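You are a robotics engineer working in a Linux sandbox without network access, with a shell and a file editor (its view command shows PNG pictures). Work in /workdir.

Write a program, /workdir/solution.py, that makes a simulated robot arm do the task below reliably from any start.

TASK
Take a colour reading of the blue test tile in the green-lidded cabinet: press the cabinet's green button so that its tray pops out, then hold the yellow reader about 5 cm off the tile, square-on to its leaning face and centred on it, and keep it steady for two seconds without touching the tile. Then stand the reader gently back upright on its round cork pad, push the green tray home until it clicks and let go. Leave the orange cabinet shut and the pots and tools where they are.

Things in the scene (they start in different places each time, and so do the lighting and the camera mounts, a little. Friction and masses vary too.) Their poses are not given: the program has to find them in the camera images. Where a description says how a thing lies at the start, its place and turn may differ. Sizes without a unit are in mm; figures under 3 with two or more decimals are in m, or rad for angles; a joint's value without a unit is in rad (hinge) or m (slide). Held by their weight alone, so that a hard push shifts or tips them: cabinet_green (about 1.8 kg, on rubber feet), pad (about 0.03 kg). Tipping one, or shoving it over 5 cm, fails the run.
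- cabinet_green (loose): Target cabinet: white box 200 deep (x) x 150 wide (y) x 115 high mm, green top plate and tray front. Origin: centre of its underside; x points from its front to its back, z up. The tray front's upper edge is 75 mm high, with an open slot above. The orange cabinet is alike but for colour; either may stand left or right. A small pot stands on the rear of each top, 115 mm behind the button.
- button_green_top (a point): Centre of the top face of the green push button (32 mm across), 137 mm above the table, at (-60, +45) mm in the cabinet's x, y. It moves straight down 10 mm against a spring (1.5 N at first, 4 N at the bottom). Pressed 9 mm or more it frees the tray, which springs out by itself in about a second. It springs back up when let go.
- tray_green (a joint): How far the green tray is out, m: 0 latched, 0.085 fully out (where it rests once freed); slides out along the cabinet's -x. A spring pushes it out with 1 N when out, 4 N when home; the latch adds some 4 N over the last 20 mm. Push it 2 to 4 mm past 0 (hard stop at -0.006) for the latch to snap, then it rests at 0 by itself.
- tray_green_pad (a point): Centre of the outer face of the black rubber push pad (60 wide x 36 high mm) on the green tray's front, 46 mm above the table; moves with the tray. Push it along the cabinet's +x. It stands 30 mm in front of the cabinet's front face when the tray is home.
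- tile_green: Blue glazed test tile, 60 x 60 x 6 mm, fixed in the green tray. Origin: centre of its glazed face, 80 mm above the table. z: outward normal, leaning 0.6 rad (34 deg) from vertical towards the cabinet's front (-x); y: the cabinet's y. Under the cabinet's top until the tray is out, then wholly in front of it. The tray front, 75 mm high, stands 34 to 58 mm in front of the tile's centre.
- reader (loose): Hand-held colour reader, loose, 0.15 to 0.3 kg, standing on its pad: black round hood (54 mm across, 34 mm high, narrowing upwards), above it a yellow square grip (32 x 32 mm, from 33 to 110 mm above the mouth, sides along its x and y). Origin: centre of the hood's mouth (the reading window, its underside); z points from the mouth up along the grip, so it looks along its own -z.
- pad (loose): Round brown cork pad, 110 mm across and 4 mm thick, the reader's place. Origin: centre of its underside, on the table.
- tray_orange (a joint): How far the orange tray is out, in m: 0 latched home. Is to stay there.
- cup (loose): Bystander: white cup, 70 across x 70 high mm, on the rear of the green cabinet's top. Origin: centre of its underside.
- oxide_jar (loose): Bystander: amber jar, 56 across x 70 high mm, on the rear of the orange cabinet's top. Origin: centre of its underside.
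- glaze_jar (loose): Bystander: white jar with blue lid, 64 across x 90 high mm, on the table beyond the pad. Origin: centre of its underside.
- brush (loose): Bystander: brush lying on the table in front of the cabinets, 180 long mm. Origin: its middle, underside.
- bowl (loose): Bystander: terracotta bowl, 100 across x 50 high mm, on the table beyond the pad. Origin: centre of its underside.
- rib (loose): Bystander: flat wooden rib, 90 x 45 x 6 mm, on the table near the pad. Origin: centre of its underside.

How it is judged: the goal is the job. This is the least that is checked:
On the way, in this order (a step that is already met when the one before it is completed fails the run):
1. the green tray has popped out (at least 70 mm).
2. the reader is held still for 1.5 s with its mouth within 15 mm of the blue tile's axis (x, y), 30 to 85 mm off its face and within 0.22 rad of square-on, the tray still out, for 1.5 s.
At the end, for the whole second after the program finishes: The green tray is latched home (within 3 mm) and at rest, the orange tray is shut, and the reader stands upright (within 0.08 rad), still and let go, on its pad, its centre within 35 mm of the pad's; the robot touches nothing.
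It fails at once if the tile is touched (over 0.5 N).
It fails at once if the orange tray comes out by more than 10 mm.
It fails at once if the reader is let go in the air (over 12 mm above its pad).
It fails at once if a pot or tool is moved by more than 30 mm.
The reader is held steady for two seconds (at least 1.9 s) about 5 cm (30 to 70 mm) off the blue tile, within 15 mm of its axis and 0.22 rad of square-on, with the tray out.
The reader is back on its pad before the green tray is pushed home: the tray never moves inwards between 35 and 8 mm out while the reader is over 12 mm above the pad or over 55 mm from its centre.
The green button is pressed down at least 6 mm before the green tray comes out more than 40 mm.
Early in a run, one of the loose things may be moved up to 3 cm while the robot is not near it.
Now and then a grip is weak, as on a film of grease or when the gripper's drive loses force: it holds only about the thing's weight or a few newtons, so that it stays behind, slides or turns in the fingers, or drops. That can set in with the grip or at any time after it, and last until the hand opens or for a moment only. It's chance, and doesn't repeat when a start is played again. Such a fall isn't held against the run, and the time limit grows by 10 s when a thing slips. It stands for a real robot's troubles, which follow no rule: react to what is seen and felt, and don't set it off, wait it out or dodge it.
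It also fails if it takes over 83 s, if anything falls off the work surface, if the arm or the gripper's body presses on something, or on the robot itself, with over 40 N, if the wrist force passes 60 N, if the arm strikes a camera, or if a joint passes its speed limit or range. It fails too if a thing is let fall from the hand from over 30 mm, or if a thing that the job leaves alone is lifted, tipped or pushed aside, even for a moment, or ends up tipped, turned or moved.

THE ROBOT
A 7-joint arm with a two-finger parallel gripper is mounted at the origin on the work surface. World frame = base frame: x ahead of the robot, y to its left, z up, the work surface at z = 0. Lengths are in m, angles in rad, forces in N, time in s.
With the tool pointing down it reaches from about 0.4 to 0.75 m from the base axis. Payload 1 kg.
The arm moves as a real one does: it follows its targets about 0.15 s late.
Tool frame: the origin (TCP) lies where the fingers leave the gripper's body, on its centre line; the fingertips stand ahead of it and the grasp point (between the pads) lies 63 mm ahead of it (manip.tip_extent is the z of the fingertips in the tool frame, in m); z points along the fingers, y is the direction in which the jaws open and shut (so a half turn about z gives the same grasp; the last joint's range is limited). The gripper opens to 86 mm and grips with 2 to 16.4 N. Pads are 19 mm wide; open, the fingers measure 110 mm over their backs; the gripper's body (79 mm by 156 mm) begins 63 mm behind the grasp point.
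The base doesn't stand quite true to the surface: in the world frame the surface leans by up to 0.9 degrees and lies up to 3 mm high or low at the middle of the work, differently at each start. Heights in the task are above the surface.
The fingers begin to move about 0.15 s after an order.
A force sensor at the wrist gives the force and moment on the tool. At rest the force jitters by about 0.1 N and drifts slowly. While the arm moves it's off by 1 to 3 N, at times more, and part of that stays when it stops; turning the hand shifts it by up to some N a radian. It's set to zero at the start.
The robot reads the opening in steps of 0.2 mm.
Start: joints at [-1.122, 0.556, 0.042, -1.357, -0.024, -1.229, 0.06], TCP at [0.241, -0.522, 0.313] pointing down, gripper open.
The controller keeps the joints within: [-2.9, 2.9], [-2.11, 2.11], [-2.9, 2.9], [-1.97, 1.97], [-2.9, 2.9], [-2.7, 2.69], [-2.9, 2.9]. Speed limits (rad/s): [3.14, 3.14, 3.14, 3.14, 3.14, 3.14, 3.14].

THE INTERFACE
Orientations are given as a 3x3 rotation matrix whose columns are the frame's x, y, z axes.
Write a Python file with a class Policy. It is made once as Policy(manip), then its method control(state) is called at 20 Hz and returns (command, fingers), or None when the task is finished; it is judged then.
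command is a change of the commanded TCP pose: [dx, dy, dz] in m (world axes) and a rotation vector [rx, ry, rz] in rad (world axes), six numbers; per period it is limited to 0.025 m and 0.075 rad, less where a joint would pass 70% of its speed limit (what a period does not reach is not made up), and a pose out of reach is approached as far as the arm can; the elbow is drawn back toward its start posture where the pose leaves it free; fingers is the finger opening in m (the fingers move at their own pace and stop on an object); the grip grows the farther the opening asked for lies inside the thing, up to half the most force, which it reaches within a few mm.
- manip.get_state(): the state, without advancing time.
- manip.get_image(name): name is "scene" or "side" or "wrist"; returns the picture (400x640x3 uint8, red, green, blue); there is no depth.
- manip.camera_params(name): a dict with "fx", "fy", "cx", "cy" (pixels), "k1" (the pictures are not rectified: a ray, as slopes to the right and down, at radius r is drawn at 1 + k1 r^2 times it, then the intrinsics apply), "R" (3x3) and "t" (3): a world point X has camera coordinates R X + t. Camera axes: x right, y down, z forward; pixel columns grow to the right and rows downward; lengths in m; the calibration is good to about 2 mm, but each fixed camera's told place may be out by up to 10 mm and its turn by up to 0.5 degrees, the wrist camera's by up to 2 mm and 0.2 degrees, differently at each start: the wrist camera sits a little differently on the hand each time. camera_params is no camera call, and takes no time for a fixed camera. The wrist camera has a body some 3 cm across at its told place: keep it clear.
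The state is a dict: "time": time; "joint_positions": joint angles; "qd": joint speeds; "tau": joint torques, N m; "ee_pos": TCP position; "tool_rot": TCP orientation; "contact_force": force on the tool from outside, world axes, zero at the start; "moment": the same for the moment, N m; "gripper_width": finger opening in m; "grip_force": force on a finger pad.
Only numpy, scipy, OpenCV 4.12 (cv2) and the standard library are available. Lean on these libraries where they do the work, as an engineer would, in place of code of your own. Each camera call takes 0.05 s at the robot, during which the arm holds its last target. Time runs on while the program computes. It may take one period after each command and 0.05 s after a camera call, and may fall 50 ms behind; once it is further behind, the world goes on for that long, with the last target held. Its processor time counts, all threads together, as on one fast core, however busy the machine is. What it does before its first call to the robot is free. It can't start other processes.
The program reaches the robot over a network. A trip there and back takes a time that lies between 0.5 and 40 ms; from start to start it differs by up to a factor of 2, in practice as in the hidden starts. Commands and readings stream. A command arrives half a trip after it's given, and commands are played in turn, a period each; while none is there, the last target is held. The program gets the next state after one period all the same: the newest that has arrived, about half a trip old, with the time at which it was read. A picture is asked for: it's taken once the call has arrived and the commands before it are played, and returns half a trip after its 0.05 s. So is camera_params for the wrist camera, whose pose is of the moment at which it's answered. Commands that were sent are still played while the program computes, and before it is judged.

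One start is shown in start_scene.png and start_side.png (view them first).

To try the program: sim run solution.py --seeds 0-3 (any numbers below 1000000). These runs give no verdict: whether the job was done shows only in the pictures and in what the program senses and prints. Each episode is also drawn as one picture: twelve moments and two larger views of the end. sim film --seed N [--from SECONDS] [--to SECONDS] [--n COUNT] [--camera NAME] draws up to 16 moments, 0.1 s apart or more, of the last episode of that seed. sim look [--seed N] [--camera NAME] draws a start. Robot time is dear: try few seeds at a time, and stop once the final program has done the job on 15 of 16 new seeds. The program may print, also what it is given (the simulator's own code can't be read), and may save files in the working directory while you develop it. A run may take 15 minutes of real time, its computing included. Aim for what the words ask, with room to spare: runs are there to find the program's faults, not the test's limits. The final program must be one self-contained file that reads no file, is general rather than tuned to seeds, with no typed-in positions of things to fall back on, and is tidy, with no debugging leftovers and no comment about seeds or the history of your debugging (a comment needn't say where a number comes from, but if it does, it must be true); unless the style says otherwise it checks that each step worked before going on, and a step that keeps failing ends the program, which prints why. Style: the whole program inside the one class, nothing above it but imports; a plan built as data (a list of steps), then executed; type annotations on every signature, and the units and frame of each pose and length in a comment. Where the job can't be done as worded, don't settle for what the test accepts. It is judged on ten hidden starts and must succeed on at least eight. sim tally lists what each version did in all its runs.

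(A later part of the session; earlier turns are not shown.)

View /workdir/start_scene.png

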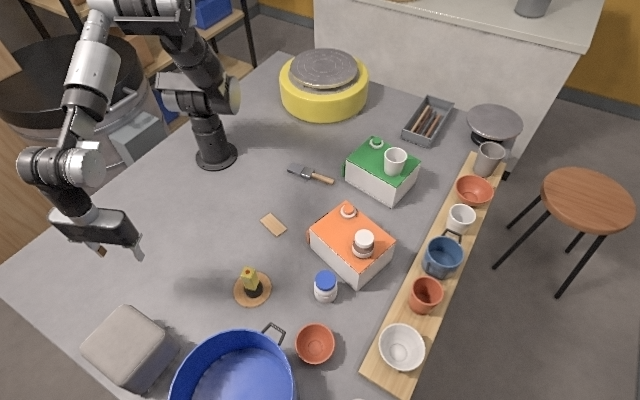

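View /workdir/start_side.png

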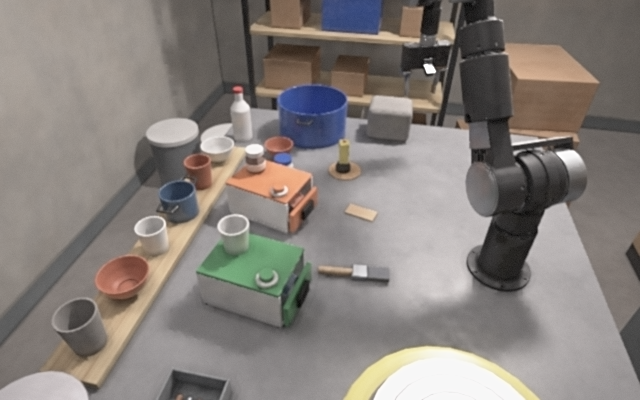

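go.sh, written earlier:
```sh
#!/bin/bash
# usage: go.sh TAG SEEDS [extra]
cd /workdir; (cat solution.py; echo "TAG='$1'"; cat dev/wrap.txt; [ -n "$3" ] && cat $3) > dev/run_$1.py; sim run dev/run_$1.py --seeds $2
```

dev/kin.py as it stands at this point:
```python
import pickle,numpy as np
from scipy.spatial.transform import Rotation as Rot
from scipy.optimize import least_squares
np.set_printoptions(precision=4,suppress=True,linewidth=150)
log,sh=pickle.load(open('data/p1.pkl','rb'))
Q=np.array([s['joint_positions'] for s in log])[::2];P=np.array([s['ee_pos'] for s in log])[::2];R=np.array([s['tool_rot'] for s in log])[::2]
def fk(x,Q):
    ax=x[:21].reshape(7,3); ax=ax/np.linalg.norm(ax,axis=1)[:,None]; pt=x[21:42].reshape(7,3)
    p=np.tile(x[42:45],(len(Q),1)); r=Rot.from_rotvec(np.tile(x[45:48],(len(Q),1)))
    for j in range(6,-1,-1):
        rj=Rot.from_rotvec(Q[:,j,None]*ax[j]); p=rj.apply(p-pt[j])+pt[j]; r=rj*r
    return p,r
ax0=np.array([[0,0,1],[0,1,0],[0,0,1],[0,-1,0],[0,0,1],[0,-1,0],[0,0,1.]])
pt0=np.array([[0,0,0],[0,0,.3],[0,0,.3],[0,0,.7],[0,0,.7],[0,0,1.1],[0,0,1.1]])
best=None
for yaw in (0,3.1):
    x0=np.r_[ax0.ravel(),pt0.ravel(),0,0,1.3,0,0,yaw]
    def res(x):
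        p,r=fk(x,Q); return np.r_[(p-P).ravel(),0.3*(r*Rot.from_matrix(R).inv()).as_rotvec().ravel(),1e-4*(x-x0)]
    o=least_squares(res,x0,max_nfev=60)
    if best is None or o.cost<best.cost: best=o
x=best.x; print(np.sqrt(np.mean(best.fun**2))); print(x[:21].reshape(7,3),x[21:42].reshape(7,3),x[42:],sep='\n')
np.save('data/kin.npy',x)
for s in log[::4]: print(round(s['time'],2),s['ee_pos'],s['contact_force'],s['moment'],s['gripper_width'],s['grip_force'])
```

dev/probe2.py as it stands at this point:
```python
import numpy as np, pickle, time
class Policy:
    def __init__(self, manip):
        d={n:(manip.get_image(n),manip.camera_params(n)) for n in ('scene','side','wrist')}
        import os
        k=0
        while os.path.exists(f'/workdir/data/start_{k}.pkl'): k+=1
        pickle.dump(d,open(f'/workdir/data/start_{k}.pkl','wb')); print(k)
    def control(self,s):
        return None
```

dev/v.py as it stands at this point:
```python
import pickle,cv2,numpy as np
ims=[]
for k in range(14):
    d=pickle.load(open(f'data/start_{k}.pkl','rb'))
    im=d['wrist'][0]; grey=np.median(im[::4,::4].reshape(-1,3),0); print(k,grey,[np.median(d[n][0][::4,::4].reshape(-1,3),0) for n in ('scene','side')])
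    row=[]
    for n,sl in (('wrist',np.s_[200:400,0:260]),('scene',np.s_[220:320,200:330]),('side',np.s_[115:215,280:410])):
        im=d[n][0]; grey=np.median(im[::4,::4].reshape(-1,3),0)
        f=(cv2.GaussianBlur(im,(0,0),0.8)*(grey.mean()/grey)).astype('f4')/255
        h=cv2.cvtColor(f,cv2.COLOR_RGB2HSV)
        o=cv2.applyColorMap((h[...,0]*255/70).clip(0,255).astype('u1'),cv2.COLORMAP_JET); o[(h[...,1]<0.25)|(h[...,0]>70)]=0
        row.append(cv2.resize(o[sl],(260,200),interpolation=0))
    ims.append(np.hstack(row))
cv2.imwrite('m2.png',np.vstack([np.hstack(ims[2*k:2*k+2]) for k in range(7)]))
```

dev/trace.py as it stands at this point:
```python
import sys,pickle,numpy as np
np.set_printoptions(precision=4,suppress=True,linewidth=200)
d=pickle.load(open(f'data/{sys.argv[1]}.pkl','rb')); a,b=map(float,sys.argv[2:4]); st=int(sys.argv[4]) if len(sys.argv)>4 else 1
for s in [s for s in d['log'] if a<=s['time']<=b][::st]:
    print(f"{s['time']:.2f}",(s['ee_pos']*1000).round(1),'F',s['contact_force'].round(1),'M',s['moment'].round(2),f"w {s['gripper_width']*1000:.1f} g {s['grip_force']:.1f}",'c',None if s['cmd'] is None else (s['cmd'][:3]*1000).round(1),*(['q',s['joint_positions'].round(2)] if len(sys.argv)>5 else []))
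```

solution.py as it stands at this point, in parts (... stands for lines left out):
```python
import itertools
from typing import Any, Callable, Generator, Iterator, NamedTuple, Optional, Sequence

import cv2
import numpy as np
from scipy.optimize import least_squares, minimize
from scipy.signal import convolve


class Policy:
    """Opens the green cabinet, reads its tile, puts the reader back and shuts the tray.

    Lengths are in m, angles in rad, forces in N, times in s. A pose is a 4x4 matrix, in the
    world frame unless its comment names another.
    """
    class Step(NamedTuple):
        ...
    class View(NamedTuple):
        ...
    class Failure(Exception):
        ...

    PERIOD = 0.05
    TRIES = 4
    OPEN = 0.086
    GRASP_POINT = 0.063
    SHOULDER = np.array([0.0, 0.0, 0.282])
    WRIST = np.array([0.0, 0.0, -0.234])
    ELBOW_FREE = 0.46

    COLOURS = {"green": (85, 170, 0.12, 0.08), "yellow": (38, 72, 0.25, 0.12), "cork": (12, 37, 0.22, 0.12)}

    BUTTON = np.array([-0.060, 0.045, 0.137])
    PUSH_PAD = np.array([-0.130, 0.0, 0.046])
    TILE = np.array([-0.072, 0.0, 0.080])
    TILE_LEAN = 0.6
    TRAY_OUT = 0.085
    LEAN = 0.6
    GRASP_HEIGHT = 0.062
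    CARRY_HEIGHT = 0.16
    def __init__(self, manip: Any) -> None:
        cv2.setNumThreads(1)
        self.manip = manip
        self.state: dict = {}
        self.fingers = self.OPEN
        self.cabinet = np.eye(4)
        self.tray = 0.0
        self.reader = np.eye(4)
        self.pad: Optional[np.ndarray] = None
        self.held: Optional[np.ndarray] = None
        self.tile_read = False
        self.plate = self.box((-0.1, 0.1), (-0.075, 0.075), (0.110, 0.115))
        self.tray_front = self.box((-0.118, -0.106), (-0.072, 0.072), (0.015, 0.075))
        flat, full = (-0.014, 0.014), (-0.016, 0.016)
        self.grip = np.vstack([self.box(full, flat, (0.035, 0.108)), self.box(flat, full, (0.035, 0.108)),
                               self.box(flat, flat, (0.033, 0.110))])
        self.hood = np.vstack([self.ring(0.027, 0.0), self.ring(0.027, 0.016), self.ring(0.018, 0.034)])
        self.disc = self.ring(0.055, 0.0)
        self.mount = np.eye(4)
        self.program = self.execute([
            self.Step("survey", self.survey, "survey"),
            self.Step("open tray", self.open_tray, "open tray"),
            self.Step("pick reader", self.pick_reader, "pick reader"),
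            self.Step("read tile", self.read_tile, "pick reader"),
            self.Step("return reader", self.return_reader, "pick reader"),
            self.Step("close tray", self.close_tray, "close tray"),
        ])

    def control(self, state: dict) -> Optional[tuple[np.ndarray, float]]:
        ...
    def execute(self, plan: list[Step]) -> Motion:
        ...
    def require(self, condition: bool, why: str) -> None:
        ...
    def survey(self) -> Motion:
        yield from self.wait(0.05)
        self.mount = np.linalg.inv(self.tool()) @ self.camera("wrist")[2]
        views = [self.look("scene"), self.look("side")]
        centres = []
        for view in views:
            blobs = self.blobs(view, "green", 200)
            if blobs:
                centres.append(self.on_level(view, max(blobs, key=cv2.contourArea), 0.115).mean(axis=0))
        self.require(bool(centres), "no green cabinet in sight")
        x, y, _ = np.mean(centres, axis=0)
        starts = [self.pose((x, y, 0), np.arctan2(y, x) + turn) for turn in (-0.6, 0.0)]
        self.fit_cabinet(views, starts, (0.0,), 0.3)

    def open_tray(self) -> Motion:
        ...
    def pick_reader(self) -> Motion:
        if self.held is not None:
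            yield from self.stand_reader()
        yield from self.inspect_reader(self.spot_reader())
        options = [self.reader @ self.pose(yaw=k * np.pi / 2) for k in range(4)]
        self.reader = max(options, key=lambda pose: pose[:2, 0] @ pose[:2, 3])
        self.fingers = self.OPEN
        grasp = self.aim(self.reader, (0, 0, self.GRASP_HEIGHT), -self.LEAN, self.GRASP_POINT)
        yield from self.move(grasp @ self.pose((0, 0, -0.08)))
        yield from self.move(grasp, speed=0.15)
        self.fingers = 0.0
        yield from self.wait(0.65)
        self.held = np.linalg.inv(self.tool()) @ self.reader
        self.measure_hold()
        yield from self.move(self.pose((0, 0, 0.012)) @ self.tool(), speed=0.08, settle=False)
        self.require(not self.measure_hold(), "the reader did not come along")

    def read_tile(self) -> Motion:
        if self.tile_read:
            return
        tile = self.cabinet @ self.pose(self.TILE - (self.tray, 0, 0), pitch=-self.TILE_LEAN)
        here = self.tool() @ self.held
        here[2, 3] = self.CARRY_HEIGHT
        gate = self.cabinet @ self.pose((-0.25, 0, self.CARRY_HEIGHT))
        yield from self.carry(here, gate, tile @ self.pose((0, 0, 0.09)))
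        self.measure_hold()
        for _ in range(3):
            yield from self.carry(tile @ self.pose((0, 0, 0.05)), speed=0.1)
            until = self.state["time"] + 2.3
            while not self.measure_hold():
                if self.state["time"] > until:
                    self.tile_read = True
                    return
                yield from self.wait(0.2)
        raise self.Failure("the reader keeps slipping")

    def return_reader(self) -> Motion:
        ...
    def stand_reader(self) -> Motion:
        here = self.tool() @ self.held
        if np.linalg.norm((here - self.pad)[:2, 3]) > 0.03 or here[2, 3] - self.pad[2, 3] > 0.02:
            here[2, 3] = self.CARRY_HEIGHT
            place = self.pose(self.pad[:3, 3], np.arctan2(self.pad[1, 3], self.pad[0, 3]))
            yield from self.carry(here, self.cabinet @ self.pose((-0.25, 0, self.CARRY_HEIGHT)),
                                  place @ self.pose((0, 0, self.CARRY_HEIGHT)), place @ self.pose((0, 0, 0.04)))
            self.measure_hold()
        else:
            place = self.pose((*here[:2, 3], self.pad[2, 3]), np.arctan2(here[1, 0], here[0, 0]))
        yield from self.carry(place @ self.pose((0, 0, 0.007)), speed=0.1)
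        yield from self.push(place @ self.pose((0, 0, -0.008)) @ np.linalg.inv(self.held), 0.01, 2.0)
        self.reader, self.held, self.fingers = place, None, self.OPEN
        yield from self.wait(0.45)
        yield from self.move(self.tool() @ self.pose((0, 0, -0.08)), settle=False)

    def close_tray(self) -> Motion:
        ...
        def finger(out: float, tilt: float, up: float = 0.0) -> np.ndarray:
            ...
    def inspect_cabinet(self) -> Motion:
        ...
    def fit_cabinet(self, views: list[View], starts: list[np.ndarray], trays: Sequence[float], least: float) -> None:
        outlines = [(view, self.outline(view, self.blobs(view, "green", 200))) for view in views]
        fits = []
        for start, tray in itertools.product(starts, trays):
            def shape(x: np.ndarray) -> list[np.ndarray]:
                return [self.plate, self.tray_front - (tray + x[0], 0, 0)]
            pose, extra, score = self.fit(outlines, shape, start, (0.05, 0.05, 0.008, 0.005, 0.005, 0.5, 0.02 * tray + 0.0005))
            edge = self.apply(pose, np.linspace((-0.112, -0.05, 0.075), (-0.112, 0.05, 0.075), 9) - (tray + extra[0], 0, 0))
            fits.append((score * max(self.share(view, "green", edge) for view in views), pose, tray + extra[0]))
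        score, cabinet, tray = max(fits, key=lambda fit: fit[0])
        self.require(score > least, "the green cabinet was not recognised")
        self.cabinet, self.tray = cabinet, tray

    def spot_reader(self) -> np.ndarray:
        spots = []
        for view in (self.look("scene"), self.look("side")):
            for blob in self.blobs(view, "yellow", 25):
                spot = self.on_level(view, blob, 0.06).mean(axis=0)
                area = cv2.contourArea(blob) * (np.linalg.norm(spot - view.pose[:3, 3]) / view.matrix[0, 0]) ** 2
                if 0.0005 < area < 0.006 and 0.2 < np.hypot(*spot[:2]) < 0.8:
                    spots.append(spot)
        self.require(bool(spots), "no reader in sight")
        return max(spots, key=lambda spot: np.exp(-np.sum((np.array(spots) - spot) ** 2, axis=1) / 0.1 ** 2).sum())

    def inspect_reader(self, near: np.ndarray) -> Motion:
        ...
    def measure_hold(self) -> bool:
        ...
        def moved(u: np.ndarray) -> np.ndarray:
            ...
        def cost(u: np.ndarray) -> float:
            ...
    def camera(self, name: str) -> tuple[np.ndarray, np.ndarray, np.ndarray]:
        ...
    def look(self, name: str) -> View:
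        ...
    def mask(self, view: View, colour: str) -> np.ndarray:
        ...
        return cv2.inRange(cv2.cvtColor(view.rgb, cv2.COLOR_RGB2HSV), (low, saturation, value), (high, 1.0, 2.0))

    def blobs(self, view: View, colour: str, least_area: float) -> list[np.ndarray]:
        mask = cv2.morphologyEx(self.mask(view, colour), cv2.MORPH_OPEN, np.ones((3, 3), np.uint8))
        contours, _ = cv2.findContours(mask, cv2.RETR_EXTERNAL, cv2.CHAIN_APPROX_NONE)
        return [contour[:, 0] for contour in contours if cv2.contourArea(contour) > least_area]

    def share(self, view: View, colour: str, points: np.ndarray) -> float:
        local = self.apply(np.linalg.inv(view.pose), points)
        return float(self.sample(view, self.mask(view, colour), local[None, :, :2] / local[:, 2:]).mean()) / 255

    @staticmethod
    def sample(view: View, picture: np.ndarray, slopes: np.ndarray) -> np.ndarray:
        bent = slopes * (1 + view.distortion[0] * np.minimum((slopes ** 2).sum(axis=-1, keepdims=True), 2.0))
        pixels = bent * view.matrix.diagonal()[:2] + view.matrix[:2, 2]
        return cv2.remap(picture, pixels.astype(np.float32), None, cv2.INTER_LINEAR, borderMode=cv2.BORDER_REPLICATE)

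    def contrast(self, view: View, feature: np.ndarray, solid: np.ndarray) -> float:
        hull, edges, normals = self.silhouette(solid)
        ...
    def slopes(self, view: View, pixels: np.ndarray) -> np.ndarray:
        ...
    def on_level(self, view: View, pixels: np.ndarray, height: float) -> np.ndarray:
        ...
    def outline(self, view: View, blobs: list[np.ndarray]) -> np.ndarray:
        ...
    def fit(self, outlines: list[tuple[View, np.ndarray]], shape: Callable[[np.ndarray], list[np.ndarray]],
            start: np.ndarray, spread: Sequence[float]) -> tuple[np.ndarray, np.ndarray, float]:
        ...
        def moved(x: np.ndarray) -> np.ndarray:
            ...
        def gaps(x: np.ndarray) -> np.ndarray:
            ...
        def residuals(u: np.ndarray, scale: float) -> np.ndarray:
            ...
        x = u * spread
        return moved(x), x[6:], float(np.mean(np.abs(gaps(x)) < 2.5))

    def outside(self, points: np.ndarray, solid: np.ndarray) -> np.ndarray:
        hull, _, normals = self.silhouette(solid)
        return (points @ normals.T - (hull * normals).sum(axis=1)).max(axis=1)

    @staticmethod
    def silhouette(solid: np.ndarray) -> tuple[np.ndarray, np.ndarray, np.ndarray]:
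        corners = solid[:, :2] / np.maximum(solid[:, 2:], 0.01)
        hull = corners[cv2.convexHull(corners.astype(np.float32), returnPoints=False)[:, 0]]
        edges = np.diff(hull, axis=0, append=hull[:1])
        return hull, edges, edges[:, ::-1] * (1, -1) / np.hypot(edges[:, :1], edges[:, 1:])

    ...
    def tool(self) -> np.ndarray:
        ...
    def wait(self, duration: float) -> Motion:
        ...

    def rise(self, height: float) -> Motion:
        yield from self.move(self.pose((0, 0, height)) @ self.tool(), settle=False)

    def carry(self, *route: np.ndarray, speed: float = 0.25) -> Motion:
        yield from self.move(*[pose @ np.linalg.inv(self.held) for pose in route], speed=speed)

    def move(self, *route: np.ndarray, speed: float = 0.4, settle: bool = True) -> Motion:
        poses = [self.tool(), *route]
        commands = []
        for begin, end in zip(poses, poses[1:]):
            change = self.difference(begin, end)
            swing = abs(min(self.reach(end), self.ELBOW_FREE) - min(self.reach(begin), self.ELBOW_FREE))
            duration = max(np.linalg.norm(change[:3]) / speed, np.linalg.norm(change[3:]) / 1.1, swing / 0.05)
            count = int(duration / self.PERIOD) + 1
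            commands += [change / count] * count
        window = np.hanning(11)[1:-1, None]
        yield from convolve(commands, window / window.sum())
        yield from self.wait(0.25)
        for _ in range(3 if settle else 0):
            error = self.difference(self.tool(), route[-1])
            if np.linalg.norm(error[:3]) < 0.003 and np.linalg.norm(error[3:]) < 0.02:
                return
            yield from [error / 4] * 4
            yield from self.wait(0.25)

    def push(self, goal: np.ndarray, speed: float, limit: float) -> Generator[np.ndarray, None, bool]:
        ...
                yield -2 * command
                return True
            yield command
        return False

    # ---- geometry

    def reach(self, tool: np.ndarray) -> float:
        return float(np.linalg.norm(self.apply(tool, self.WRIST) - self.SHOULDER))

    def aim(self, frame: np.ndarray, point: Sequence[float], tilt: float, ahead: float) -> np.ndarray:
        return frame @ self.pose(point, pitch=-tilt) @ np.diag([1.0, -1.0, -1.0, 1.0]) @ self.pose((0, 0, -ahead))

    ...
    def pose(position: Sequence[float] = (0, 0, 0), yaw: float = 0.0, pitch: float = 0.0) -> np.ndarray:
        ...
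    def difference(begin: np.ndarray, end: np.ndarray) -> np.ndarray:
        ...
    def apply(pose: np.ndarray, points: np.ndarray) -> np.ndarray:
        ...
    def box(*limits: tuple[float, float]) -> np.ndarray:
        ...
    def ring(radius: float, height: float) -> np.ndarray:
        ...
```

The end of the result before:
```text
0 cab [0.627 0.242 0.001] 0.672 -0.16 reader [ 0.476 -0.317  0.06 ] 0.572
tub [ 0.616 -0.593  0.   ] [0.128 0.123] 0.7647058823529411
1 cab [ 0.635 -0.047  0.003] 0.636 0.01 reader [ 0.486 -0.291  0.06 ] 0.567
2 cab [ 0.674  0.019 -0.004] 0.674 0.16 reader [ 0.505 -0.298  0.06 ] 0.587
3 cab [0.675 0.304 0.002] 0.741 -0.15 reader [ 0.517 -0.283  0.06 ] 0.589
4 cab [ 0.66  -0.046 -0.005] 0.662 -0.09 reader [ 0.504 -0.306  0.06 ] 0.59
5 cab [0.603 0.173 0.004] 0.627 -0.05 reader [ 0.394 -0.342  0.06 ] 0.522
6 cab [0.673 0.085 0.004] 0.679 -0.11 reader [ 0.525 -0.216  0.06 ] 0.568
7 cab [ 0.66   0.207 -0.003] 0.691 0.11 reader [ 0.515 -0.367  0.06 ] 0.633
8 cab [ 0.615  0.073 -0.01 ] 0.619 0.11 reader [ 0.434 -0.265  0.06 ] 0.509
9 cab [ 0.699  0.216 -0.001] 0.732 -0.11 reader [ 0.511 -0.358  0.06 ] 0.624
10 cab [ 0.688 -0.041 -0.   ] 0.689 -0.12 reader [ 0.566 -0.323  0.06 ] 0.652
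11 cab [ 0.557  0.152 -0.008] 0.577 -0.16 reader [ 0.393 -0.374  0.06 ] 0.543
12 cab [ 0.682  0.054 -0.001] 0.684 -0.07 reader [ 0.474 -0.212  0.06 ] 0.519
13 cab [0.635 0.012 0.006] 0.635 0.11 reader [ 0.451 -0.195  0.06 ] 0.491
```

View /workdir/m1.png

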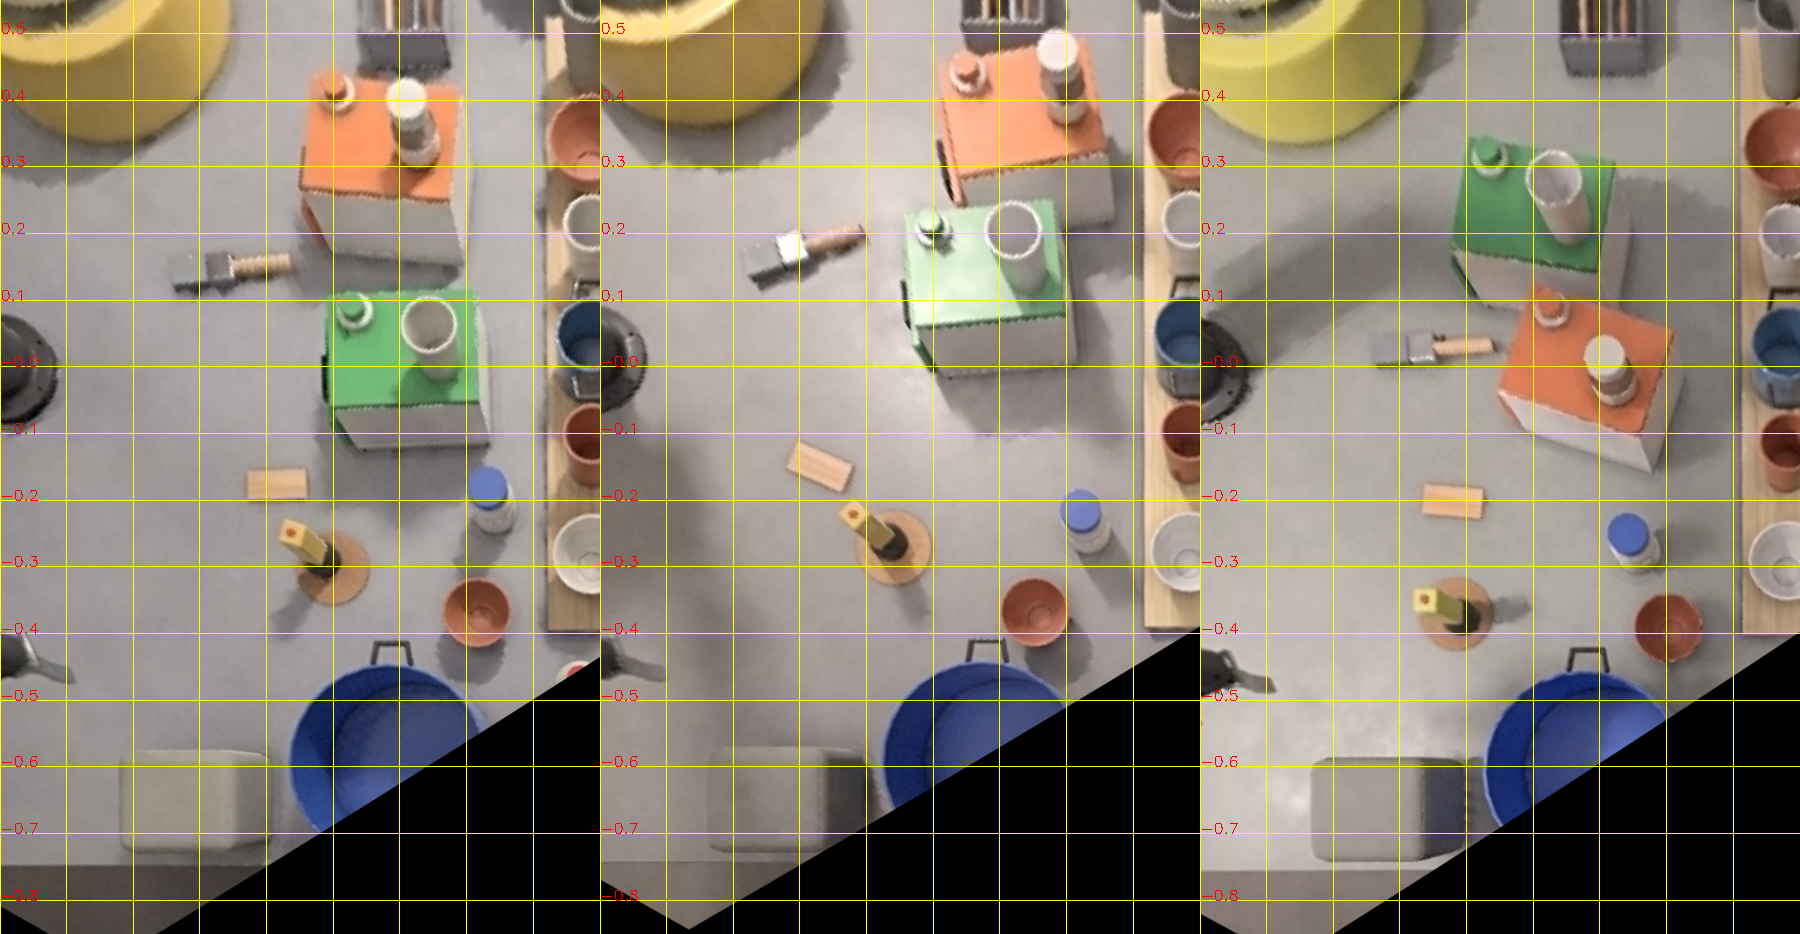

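```bash
cd /workdir; cat > dev/ed.py <<'E'
s=open('solution.py').read()
def rep(a,b):
    global s
    assert s.count(a)>=1,a
    s=s.replace(a,b)
def between(a,b,new):
    global s
    i=s.index(a); j=s.index(b,i); s=s[:i]+new+s[j:]
def save(): open('solution.py','w').write(s)
E
cat > /tmp/e.py <<'E'
exec(open('dev/ed.py').read())
rep("from scipy.signal import convolve\n","from scipy.signal import convolve\nfrom scipy.spatial.transform import Rotation\n")
rep("    ELBOW_FREE = 0.46\n","    ELBOW_FREE = 0.46\n    UPPER_ARM, FOREARM = 0.453, 0.352\n")
rep("        self.mount = np.eye(4)\n",'''        self.mount = np.eye(4)
        self.clutter: list[list[tuple[Policy.View, np.ndarray]]] = []
        self.hand = np.vstack([self.box((-0.05, 0, 0.05), (-0.09, -0.045, 0, 0.045, 0.09), (0.01, -0.04, -0.09)),
                               self.box((-0.1, 0.1), (-0.03, 0.01), (-0.03, -0.08)),
                               self.box((-0.06, 0.06), (-0.06, 0.06), (-0.15, -0.23))])
''')
rep('''views = [self.look("scene"), self.look("side")]''','views = self.overview()')
rep('''for view in (self.look("scene"), self.look("side")):''','for view in self.overview():')
rep('''    def spot_reader''','''    def overview(self) -> list[View]:
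        views = [self.look("scene"), self.look("side")]
        self.clutter.append([(view, self.mask(view, "coloured")) for view in views])
        return views

    def spot_reader''')
rep('"cork": (12, 37, 0.22, 0.12)}','"cork": (12, 37, 0.22, 0.12),\n               "coloured": (0, 360, 0.25, 0.1)}')
rep('''max(self.share(view, "green", edge) for view in views)''','''max(self.covered(view, self.mask(view, "green"), edge).mean() for view in views)''')
between("    def share(","    @staticmethod\n    def sample",'''    def covered(self, view: View, mask: np.ndarray, points: np.ndarray) -> np.ndarray:
        local = self.apply(np.linalg.inv(view.pose), points)
        return self.sample(view, mask, local[None, :, :2] / local[:, 2:])[0] > 127

''')
between("        options = [self.reader","        yield from self.move(grasp, speed",'''        held = np.linalg.inv(self.aim(np.eye(4), (0, 0, self.GRASP_HEIGHT), -self.LEAN, self.GRASP_POINT))
        grasp = min((self.reader @ self.pose(yaw=k * np.pi / 2) @ np.linalg.inv(held) for k in range(4)), key=self.awkwardness)
        self.fingers = self.OPEN
        yield from self.move(grasp @ self.pose((0, 0, -0.08)))
''')
rep("self.held = np.linalg.inv(self.tool()) @ self.reader","self.held = held")
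between("        here = self.tool() @ self.held\n        here[2, 3] = self.CARRY_HEIGHT\n        gate","        self.measure_hold()\n        for _",'''        near = tile @ self.pose((0, 0, 0.09)) @ np.linalg.inv(self.held)
        yield from self.move(self.raised(self.tool()), self.overhead(near), near, speed=0.25)
''')
between("            here[2, 3] = self.CARRY_HEIGHT\n            place","            self.measure_hold()\n        else",'''            place = min((self.pose(self.pad[:3, 3], yaw) for yaw in np.arange(24) * np.pi / 12),
                        key=lambda pose: self.awkwardness(pose @ np.linalg.inv(self.held)))
            hover = self.pose((0, 0, 0.04)) @ place @ np.linalg.inv(self.held)
            yield from self.move(self.raised(self.tool()), self.overhead(self.tool()), self.raised(hover), hover, speed=0.25)
''')
between("    def move(","        window =",'''    def move(self, *route: np.ndarray, speed: float = 0.4, settle: bool = True) -> Motion:
        poses = [self.tool()]
        for goal in route:
            poses += self.sweep(poses[-1], goal)
        changes = np.array([self.difference(begin, end) for begin, end in zip(poses, poses[1:])])
        swing = np.abs(np.diff([min(self.reach(pose), self.ELBOW_FREE) for pose in poses]))
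        spans = np.max([np.linalg.norm(changes[:, :3], axis=1) / speed, np.linalg.norm(changes[:, 3:], axis=1) / 1.2, swing / 0.05], axis=0)
        clock = np.r_[0, np.cumsum(spans + 1e-6)]
        ticks = np.linspace(0, clock[-1], int(clock[-1] / self.PERIOD) + 2)
        commands = np.diff(interp1d(clock, np.cumsum([np.zeros(6), *changes], axis=0), axis=0)(ticks), axis=0)
''')
rep("from scipy.optimize","from scipy.interpolate import interp1d\nfrom scipy.optimize")
rep('''    def reach(''','''    def sweep(self, begin: np.ndarray, end: np.ndarray) -> list[np.ndarray]:
        first, last = np.arctan2(begin[1, 3], begin[0, 3]), np.arctan2(end[1, 3], end[0, 3])
        start = self.pose(yaw=-first) @ begin
        change = self.difference(start, self.pose(yaw=-last) @ end)
        poses = []
        for part in np.linspace(0, 1, 9)[1:]:
            pose = np.eye(4)
            pose[:3] = np.c_[cv2.Rodrigues(part * change[3:])[0] @ start[:3, :3], start[:3, 3] + part * change[:3]]
            poses.append(self.pose(yaw=first + part * (last - first)) @ pose)
        return poses

    def raised(self, tool: np.ndarray) -> np.ndarray:
        return self.pose((0, 0, max(0.0, self.CARRY_HEIGHT - (tool @ self.held)[2, 3]))) @ tool

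    def overhead(self, tool: np.ndarray) -> np.ndarray:
        x, y, _ = self.apply(tool, np.array([0, 0, self.GRASP_POINT]))
        hang = np.linalg.norm(self.held[:3, 3] - (0, 0, self.GRASP_POINT))
        return self.aim(self.pose((x, y, 0), np.arctan2(y, x)), (0, 0, self.CARRY_HEIGHT + hang), -self.LEAN, self.GRASP_POINT)

    def awkwardness(self, tool: np.ndarray) -> float:
        x, y, z = self.apply(tool, self.WRIST) - self.SHOULDER
        reach = self.reach(tool)
        bend = np.arccos(min(1.0, (reach ** 2 + self.FOREARM ** 2 - self.UPPER_ARM ** 2) / (2 * reach * self.FOREARM)))
        forearm = self.pose(yaw=np.arctan2(y, x), pitch=np.arccos(z / reach) + bend)
        roll, flex, twist = Rotation.from_matrix((forearm.T @ tool)[:3, :3] * (-1, -1, 1)).as_euler("ZYZ")
        excess = np.array([(0.47 - reach) / 0.04, (reach - 0.60) / 0.07, (0.7 - flex) / 0.2, (flex - 2.2) / 0.2,
                           (abs(roll) - 2.0) / 0.3, (abs(twist) - 2.0) / 0.3])
        points = self.apply(tool, self.hand) - (0, 0, 0.02)
        points = points[points[:, 2] < 0.17]
        crowded = max(np.all([self.covered(view, mask, points) for view, mask in pair], axis=0).sum() for pair in self.clutter)
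        return float(np.sum(np.maximum(excess, 0) ** 2) + 0.2 * abs(twist) + 0.3 * crowded)

    def reach(''')
save()
E
python3 /tmp/e.py
cat > dev/iksim.py <<'E'
import sys,pickle,cv2,numpy as np
sys.path.insert(0,'.'); sys.path.insert(0,'dev')
from solution import Policy as P
np.set_printoptions(precision=2,suppress=True,linewidth=170)
x=np.load('data/kin.npy'); AX=np.round(x[:21].reshape(7,3)); PT=x[21:42].reshape(7,3)
Q0=np.array([-1.122,0.556,0.042,-1.357,-0.024,-1.229,0.06]); LIM=np.array([2.9,2.11,2.9,1.97,2.9,2.69,2.9])
def fk(q):
    T=np.eye(4); ax=[];pt=[]
    for j in range(7):
        ax.append(T[:3,:3]@AX[j]); pt.append(P.apply(T,PT[j]))
        R=cv2.Rodrigues(AX[j]*q[j])[0]; D=np.eye(4); D[:3]=np.c_[R,PT[j]-R@PT[j]]; T=T@D
    T=T@P.pose(x[42:45],np.pi); ax=np.array(ax)
    return T,np.c_[np.cross(ax,T[:3,3]-np.array(pt)),ax].T
class Arm:
    tip_extent=0.0749
    def __init__(s,d): s.d=d; s.q=Q0.copy(); s.hist=[]; s.t=0; s.lost=0
    def get_image(s,n): return s.d[n][0]
    def camera_params(s,n): return s.d[n][1]
    def state(s): T=fk(s.q)[0]; return dict(tool_rot=T[:3,:3],ee_pos=T[:3,3],time=s.t,contact_force=np.zeros(3),gripper_width=.032)
    def step(s,c):
        T,J=fk(s.q); G=T.copy(); G[:3,3]+=c[:3]; G[:3,:3]=cv2.Rodrigues(c[3:])[0]@T[:3,:3]; q=s.q.copy()
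        for it in range(4):
            T,J=fk(q); e=P.difference(T,G); free=np.ones(7)
            for _ in range(2):
                Jf=J*free; Ji=Jf.T@np.linalg.inv(Jf@Jf.T+1e-5*np.eye(6)); dq=Ji@e+(it==0)*free*((np.eye(7)-Ji@Jf)@(0.05*(Q0-q)))
                free=free*(abs(q+dq)<=LIM+1e-9)
            q=np.clip(q+dq,-LIM,LIM)
        k=max(1,abs(q-s.q).max()/0.11); s.q=s.q+(q-s.q)/k; s.t+=.05; s.hist.append(s.q); s.lost+=np.linalg.norm(P.difference(fk(s.q)[0],G)[:3])
def drive(p,a,g):
    p.state=a.state()
    for c in g: a.step(c); p.state=a.state()
if __name__=='__main__':
  rng=np.random.default_rng(0)
  for k in range(14):
    d=pickle.load(open(f'data/start_{k}.pkl','rb'))
    for yaw in (0,0.5,1.05):
        a=Arm(d); p=P(a); drive(p,a,p.survey()); r=p.spot_reader(); p.tray=0.085
        p.reader=P.pose((r[0],r[1],0.004),yaw); p.pad=p.reader.copy()
        p.measure_hold=lambda *a: False
        def insp(near):
            yield from p.move(p.aim(p.pose((near[0], near[1], 0), np.arctan2(near[1], near[0])), (0, 0, 0.27), 0, 0))
        p.inspect_reader=insp
        drive(p,a,insp(r)); a.hist=[]; t0=a.t
        drive(p,a,p.pick_reader()); T=p.tool(); az=np.arctan2(-T[1,2],-T[0,2])-np.arctan2(r[1],r[0]); c=p.awkwardness(T); q=a.q
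        drive(p,a,p.read_tile()); drive(p,a,p.stand_reader()); T2=p.tool();az2=np.arctan2(-T2[1,2],-T2[0,2])-np.arctan2(r[1],r[0]); H=np.array(a.hist)
        print(k,f'r {np.hypot(*r[:2]):.2f} phi {np.degrees(np.angle(np.exp(1j*az))):.0f} {np.degrees(np.angle(np.exp(1j*az2))):.0f} cost {c:.1f} d {p.reach(T):.2f} T {a.t-t0:.1f} lost {a.lost*1e3:.0f}',H.min(0)[2:],H.max(0)[2:],abs(np.diff(H,axis=0)).max().round(2)*20)
E
python3 dev/iksim.py
```

```text
0 r 0.57 phi 124 -116 cost 1.1 d 0.50 T 22.8 lost 0 [-0.03 -1.97 -1.28 -1.81 -1.12] [ 0.7  -1.25  0.86 -0.66  1.35] 1.6
0 r 0.57 phi -118 -116 cost 0.8 d 0.52 T 23.0 lost 0 [-0.03 -1.87 -0.25 -1.81  0.14] [ 0.7  -1.25  0.87 -0.76  1.36] 1.0
0 r 0.57 phi -86 -116 cost 1.4 d 0.61 T 22.6 lost 0 [-0.03 -1.86 -0.25 -1.81  0.14] [ 0.7  -1.24  0.86 -0.77  1.35] 1.0
1 r 0.57 phi 121 106 cost 0.2 d 0.50 T 19.7 lost 0 [ 0.02 -1.97 -1.26 -1.68 -1.07] [ 0.45 -1.48 -0.01 -0.71  0.15] 2.2
1 r 0.57 phi -120 106 cost 1.1 d 0.50 T 20.3 lost 1 [-0.03 -1.97 -1.1  -1.68 -0.91] [ 0.45 -1.48  0.9  -0.72  1.38] 2.2
1 r 0.57 phi 91 106 cost 0.8 d 0.59 T 18.8 lost 0 [ 0.   -1.97 -1.1  -1.68 -0.91] [ 0.45 -1.48 -0.01 -0.84  0.15] 2.2
2 r 0.59 phi 121 121 cost 0.8 d 0.52 T 19.7 lost 0 [ 0.23 -1.97 -1.31 -1.75 -1.07] [ 0.53 -1.4  -0.13 -0.8   0.22] 1.4000000000000001
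2 r 0.59 phi -121 121 cost 1.1 d 0.52 T 20.6 lost 0 [-0.02 -1.97 -1.31 -1.75 -1.05] [ 0.53 -1.38  0.87 -0.73  1.42] 1.4000000000000001
2 r 0.59 phi 91 121 cost 0.8 d 0.61 T 19.0 lost 0 [ 0.23 -1.97 -1.31 -1.75 -1.05] [ 0.53 -1.38 -0.12 -0.8   0.22] 1.4000000000000001
3 r 0.59 phi 119 134 cost 0.8 d 0.53 T 22.8 lost 0 [-0.23 -1.97 -1.43 -2.02 -1.2 ] [ 0.71 -0.94 -0.14 -0.42  1.04] 1.4000000000000001
3 r 0.59 phi -123 134 cost 1.1 d 0.52 T 23.1 lost 0 [-0.23 -1.97 -1.43 -2.02 -1.2 ] [ 0.71 -0.94  0.89 -0.42  1.45] 1.4000000000000001
3 r 0.59 phi 89 134 cost 0.8 d 0.62 T 22.4 lost 0 [-0.23 -1.97 -1.43 -2.02 -1.2 ] [ 0.71 -0.94 -0.14 -0.42  1.04] 1.4000000000000001
4 r 0.59 phi 121 -119 cost 0.8 d 0.52 T 20.5 lost 0 [-0.02 -1.97 -1.3  -1.7  -1.09] [ 0.43 -1.33  0.85 -0.75  1.4 ] 1.6
4 r 0.59 phi -120 -119 cost 0.8 d 0.53 T 21.3 lost 0 [-0.02 -1.97 -0.14 -1.7   0.15] [ 0.46 -1.33  0.86 -0.74  1.41] 2.2
4 r 0.59 phi 91 -119 cost 1.1 d 0.61 T 19.8 lost 0 [-0.02 -1.97 -0.91 -1.7  -0.85] [ 0.43 -1.33  0.85 -0.75  1.4 ] 1.6
5 r 0.52 phi 41 86 cost 0.8 d 0.66 T 20.7 lost 1 [ 0.14 -1.97 -0.85 -1.73 -0.72] [ 0.57 -1.16 -0.04 -0.85  0.62] 2.2
5 r 0.52 phi -110 86 cost 0.2 d 0.49 T 21.9 lost 1 [-0.06 -1.97 -0.85 -1.7  -0.72] [ 0.64 -1.52  0.87 -0.82  1.2 ] 2.2
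5 r 0.52 phi -79 86 cost 0.4 d 0.58 T 21.3 lost 1 [ 0.06 -1.97 -0.85 -1.7  -0.72] [ 0.63 -1.4   0.53 -0.85  0.96] 2.2
6 r 0.57 phi 112 97 cost 0.2 d 0.53 T 19.5 lost 0 [ 0.27 -1.93 -1.22 -1.78 -0.96] [ 0.61 -1.38 -0.11 -0.89  0.59] 1.4000000000000001
6 r 0.57 phi -129 97 cost 0.4 d 0.48 T 20.9 lost 0 [-0.03 -1.94 -1.02 -1.78 -0.82] [ 0.61 -1.38  0.98 -0.61  1.48] 1.4000000000000001
6 r 0.57 phi 83 97 cost 0.5 d 0.61 T 19.1 lost 0 [ 0.27 -1.93 -1.02 -1.78 -0.82] [ 0.61 -1.38 -0.1  -0.89  0.59] 1.4000000000000001
7 r 0.63 phi 125 -115 cost 0.5 d 0.55 T 21.9 lost 0 [ 0.01 -1.93 -1.28 -1.78 -1.21] [ 0.64 -1.19  0.75 -0.76  1.43] 1.4000000000000001
7 r 0.63 phi -116 -115 cost 0.8 d 0.58 T 22.2 lost 0 [ 0.01 -1.94 -0.24 -1.78  0.14] [ 0.64 -1.19  0.76 -0.84  1.45] 1.4000000000000001
7 r 0.63 phi 96 -115 cost 1.4 d 0.64 T 21.6 lost 0 [ 0.01 -1.93 -0.91 -1.78 -0.98] [ 0.64 -1.19  0.75 -0.84  1.43] 1.4000000000000001
8 r 0.51 phi 121 106 cost 0.5 d 0.45 T 20.1 lost 0 [-0.55 -1.97 -1.01 -1.63 -1.19] [ 0.42 -1.57  0.1  -0.29  0.17] 2.2
8 r 0.51 phi -120 106 cost 0.7 d 0.45 T 21.7 lost 1 [-0.28 -1.97 -1.01 -1.63 -0.86] [ 0.52 -1.57  0.99 -0.7   1.28] 2.2
8 r 0.51 phi -88 106 cost 0.8 d 0.54 T 20.8 lost 1 [-0.28 -1.97 -1.01 -1.63 -0.86] [ 0.51 -1.51  0.61 -0.73  1.02] 2.2
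9 r 0.62 phi 125 125 cost 0.2 d 0.55 T 22.3 lost 0 [ 0.22 -1.88 -1.31 -1.94 -1.19] [ 0.66 -1.09 -0.14 -0.75  0.83] 1.2
9 r 0.62 phi -116 125 cost 0.8 d 0.57 T 22.5 lost 0 [ 0.01 -1.88 -1.31 -1.94 -1.19] [ 0.66 -1.09  0.78 -0.75  1.44] 1.2
9 r 0.62 phi 95 125 cost 1.0 d 0.63 T 21.9 lost 0 [ 0.22 -1.88 -1.31 -1.94 -1.19] [ 0.66 -1.09 -0.14 -0.75  0.83] 1.2
10 r 0.65 phi 120 120 cost 0.5 d 0.59 T 19.7 lost 0 [ 0.26 -1.91 -1.19 -1.8  -1.18] [ 0.54 -1.18 -0.1  -0.85  0.31] 1.6
10 r 0.65 phi -122 120 cost 1.1 d 0.58 T 20.6 lost 0 [ 0.02 -1.93 -1.19 -1.8  -1.15] [ 0.54 -1.16  0.78 -0.78  1.54] 1.6
10 r 0.65 phi 90 120 cost 2.2 d 0.67 T 19.1 lost 0 [ 0.26 -1.91 -1.19 -1.8  -1.15] [ 0.54 -1.12 -0.09 -0.85  0.31] 1.6
11 r 0.54 phi -46 -76 cost 1.1 d 0.67 T 22.7 lost 0 [-0.35 -1.97 -0.12 -1.72  0.11] [ 0.63 -0.99  0.51 -0.79  0.95] 2.2
11 r 0.54 phi -108 -76 cost 0.2 d 0.52 T 23.5 lost 0 [-0.34 -1.97 -0.12 -1.63  0.11] [ 0.67 -1.3   0.82 -0.8   1.21] 2.2
11 r 0.54 phi -76 -76 cost 0.2 d 0.61 T 23.2 lost 0 [-0.34 -1.97 -0.12 -1.63  0.11] [ 0.65 -1.3   0.51 -0.79  0.96] 2.2
12 r 0.52 phi 114 84 cost 0.2 d 0.48 T 19.2 lost 0 [-0.19 -1.97 -0.98 -1.77 -1.01] [ 0.57 -1.39 -0.1  -0.57  0.47] 1.4000000000000001
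12 r 0.52 phi 53 84 cost 1.0 d 0.64 T 18.3 lost 0 [ 0.24 -1.94 -0.89 -1.77 -0.65] [ 0.57 -1.32 -0.11 -0.88  0.47] 1.4000000000000001
12 r 0.52 phi 84 84 cost 0.2 d 0.56 T 18.7 lost 0 [ 0.24 -1.94 -0.89 -1.77 -0.68] [ 0.57 -1.39 -0.11 -0.88  0.47] 1.4000000000000001
13 r 0.49 phi 113 83 cost 0.3 d 0.45 T 19.2 lost 0 [-0.45 -1.97 -0.89 -1.66 -1.07] [ 0.46 -1.52 -0.01 -0.43  0.16] 2.2
13 r 0.49 phi 52 83 cost 0.1 d 0.61 T 17.7 lost 1 [ 0.03 -1.97 -0.89 -1.66 -0.62] [ 0.46 -1.43 -0.01 -0.84  0.17] 2.2
13 r 0.49 phi 84 83 cost 0.1 d 0.54 T 18.3 lost 1 [ 0.04 -1.97 -0.89 -1.66 -0.63] [ 0.46 -1.52 -0.02 -0.84  0.17] 2.2
```

```bash
cd /workdir; cat > /tmp/e.py <<'E'
exec(open('dev/ed.py').read())
rep('''[(view, self.mask(view, "coloured")) for''','''[(view, cv2.dilate(self.mask(view, "coloured"), np.ones((7, 7), np.uint8))) for''')
rep('''        points = self.apply(tool, self.hand) - (0, 0, 0.02)
        points = points[points[:, 2] < 0.17]
''','''        points = np.vstack([self.apply(tool, self.hand) + (0, 0, lift) for lift in (-0.03, 0.0, 0.03)])
        points = points[points[:, 2] < 0.14]
''')
rep("0.3 * crowded","0.15 * crowded")
save()
w=open('dev/wrap.txt').read()
i=w.index("        if c is None or st['time']")
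w=w[:i]+'''        if s.shots and 'p' in s.shots[0]:
            if not hasattr(s, 'f'):
                s.key = '%s_%d' % (TAG, abs(hash(float(s.shots[0]['p']['t'][0]))) % 10000); s.f = open(f'/workdir/data/{s.key}.pkl', 'wb'); s.n = [0, 0, 0]; print('log', s.key)
            pickle.dump((s.log[s.n[0]:], s.shots[s.n[1]:], s.notes[s.n[2]:]), s.f); s.f.flush(); s.n = [len(s.log), len(s.shots), len(s.notes)]
        return c
'''
open('dev/wrap.txt','w').write(w)
open('dev/load.py','w').write('''import pickle
def load(k):
    d=dict(log=[],shots=[],notes=[]); f=open(f'/workdir/data/{k}.pkl','rb')
    while True:
        try: a=pickle.load(f)
        except Exception: return d
        if isinstance(a,dict): return a
        for n,x in zip(d,a): d[n]+=x
''')
for f in ('show','trace'):
    t=open(f'dev/{f}.py').read().replace("d=pickle.load(open(f'data/{sys.argv[1]}.pkl','rb'))","sys.path.insert(0,'dev'); from load import load; d=load(sys.argv[1])"); open(f'dev/{f}.py','w').write(t)
E
python3 /tmp/e.py
cat > dev/x_label.txt <<'E'

class Policy(Policy):
    def open_tray(s):
        yield from s.inspect_reader(s.spot_reader())
        T = lambda h, a, x=0: s.aim(np.eye(4), (x, 0, h), -a, s.GRASP_POINT)
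        R = min((s.reader @ s.pose(yaw=k*np.pi/2) for k in range(4)), key=lambda r: s.awkwardness(r @ T(.062, .6))+s.awkwardness(r @ T(.08, 1.1)))
        yield from s.move(R @ T(.062, .6) @ s.pose((0, 0, -.08)))
        for h, a, x in [(.062,.6,0),(.075,.6,.005),(.095,.55,0),(.08,.2,-.004),(.065,.05,0),(.105,.3,0),(.085,.9,0),(.085,1.15,0),(.095,.6,0)]:
            s.fingers = 0.045
            yield from s.move(R @ T(h, a, x), speed=.15)
            s.fingers = 0
            yield from s.wait(.4)
            s.look('wrist'); s.shots[-1]['truth'] = np.linalg.inv(T(h, a, x)); s.shots[-1]['mount'] = s.mount
            if h == .095 and a == .6: break
            s.fingers = 0.045
            yield from s.wait(.25)
        s.held = np.linalg.inv(T(h, a))
        x, y = R[:2, 3]
        yield from s.rise(.1)
        for tilt in (0, .4, .75):
            yield from s.move(s.aim(s.pose((x*1.05, y*1.05, 0), np.arctan2(y, x)), (0, 0, .16), tilt, s.GRASP_POINT), settle=False)
            s.look('wrist'); s.look('scene')
        for w in (.026, .028, .029, .03, .0305, .031):
            s.fingers = w
            yield from s.wait(.5)
            s.look('wrist'); print(w, s.state['gripper_width'], s.state['grip_force'])
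    def execute(s, plan): return super().execute(plan[:2])
E
dev/go.sh lab 15 dev/x_label.txt; dev/go.sh lab 8 dev/x_label.txt
```

```text
seed 15: ran (29.29 s, 0.15 s of it while the program computed)
  peaks (forces smoothed over 0.04 s; joint_speed as a share of its limit): {'wrist_N': 4.9, 'joint_speed': 0.51}
  printed:
    log lab_9456
    0.026 0.03195 8.200583159923553
    0.028 0.03195 8.199901431798935
    0.029 0.03195 8.200073093175888
    0.03 0.03195 8.200037777423859
    0.0305 0.03195 8.200246095657349
    0.031 0.03195 8.19985181093216
    Done after 27.9 s.
seed 15 drawn, picture: /workdir/pics/film_26_15.png
1 run
seed 8: ran (32.07 s, 0.12 s of it while the program computed)
  peaks (forces smoothed over 0.04 s; joint_speed as a share of its limit): {'wrist_N': 7.22, 'joint_speed': 0.51}
  printed:
    log lab_3648
    0.026 0.03195 8.200002014636993
    0.028 0.03195 8.199971169233322
    0.029 0.03195 8.200039118528366
    0.03 0.03195 8.200129866600037
    0.0305 0.03195 8.200061023235321
    0.031 0.03195 8.200094103813171
    Done after 30.7 s.
seed 8 drawn, picture: /workdir/pics/film_27_8.png
1 run
```

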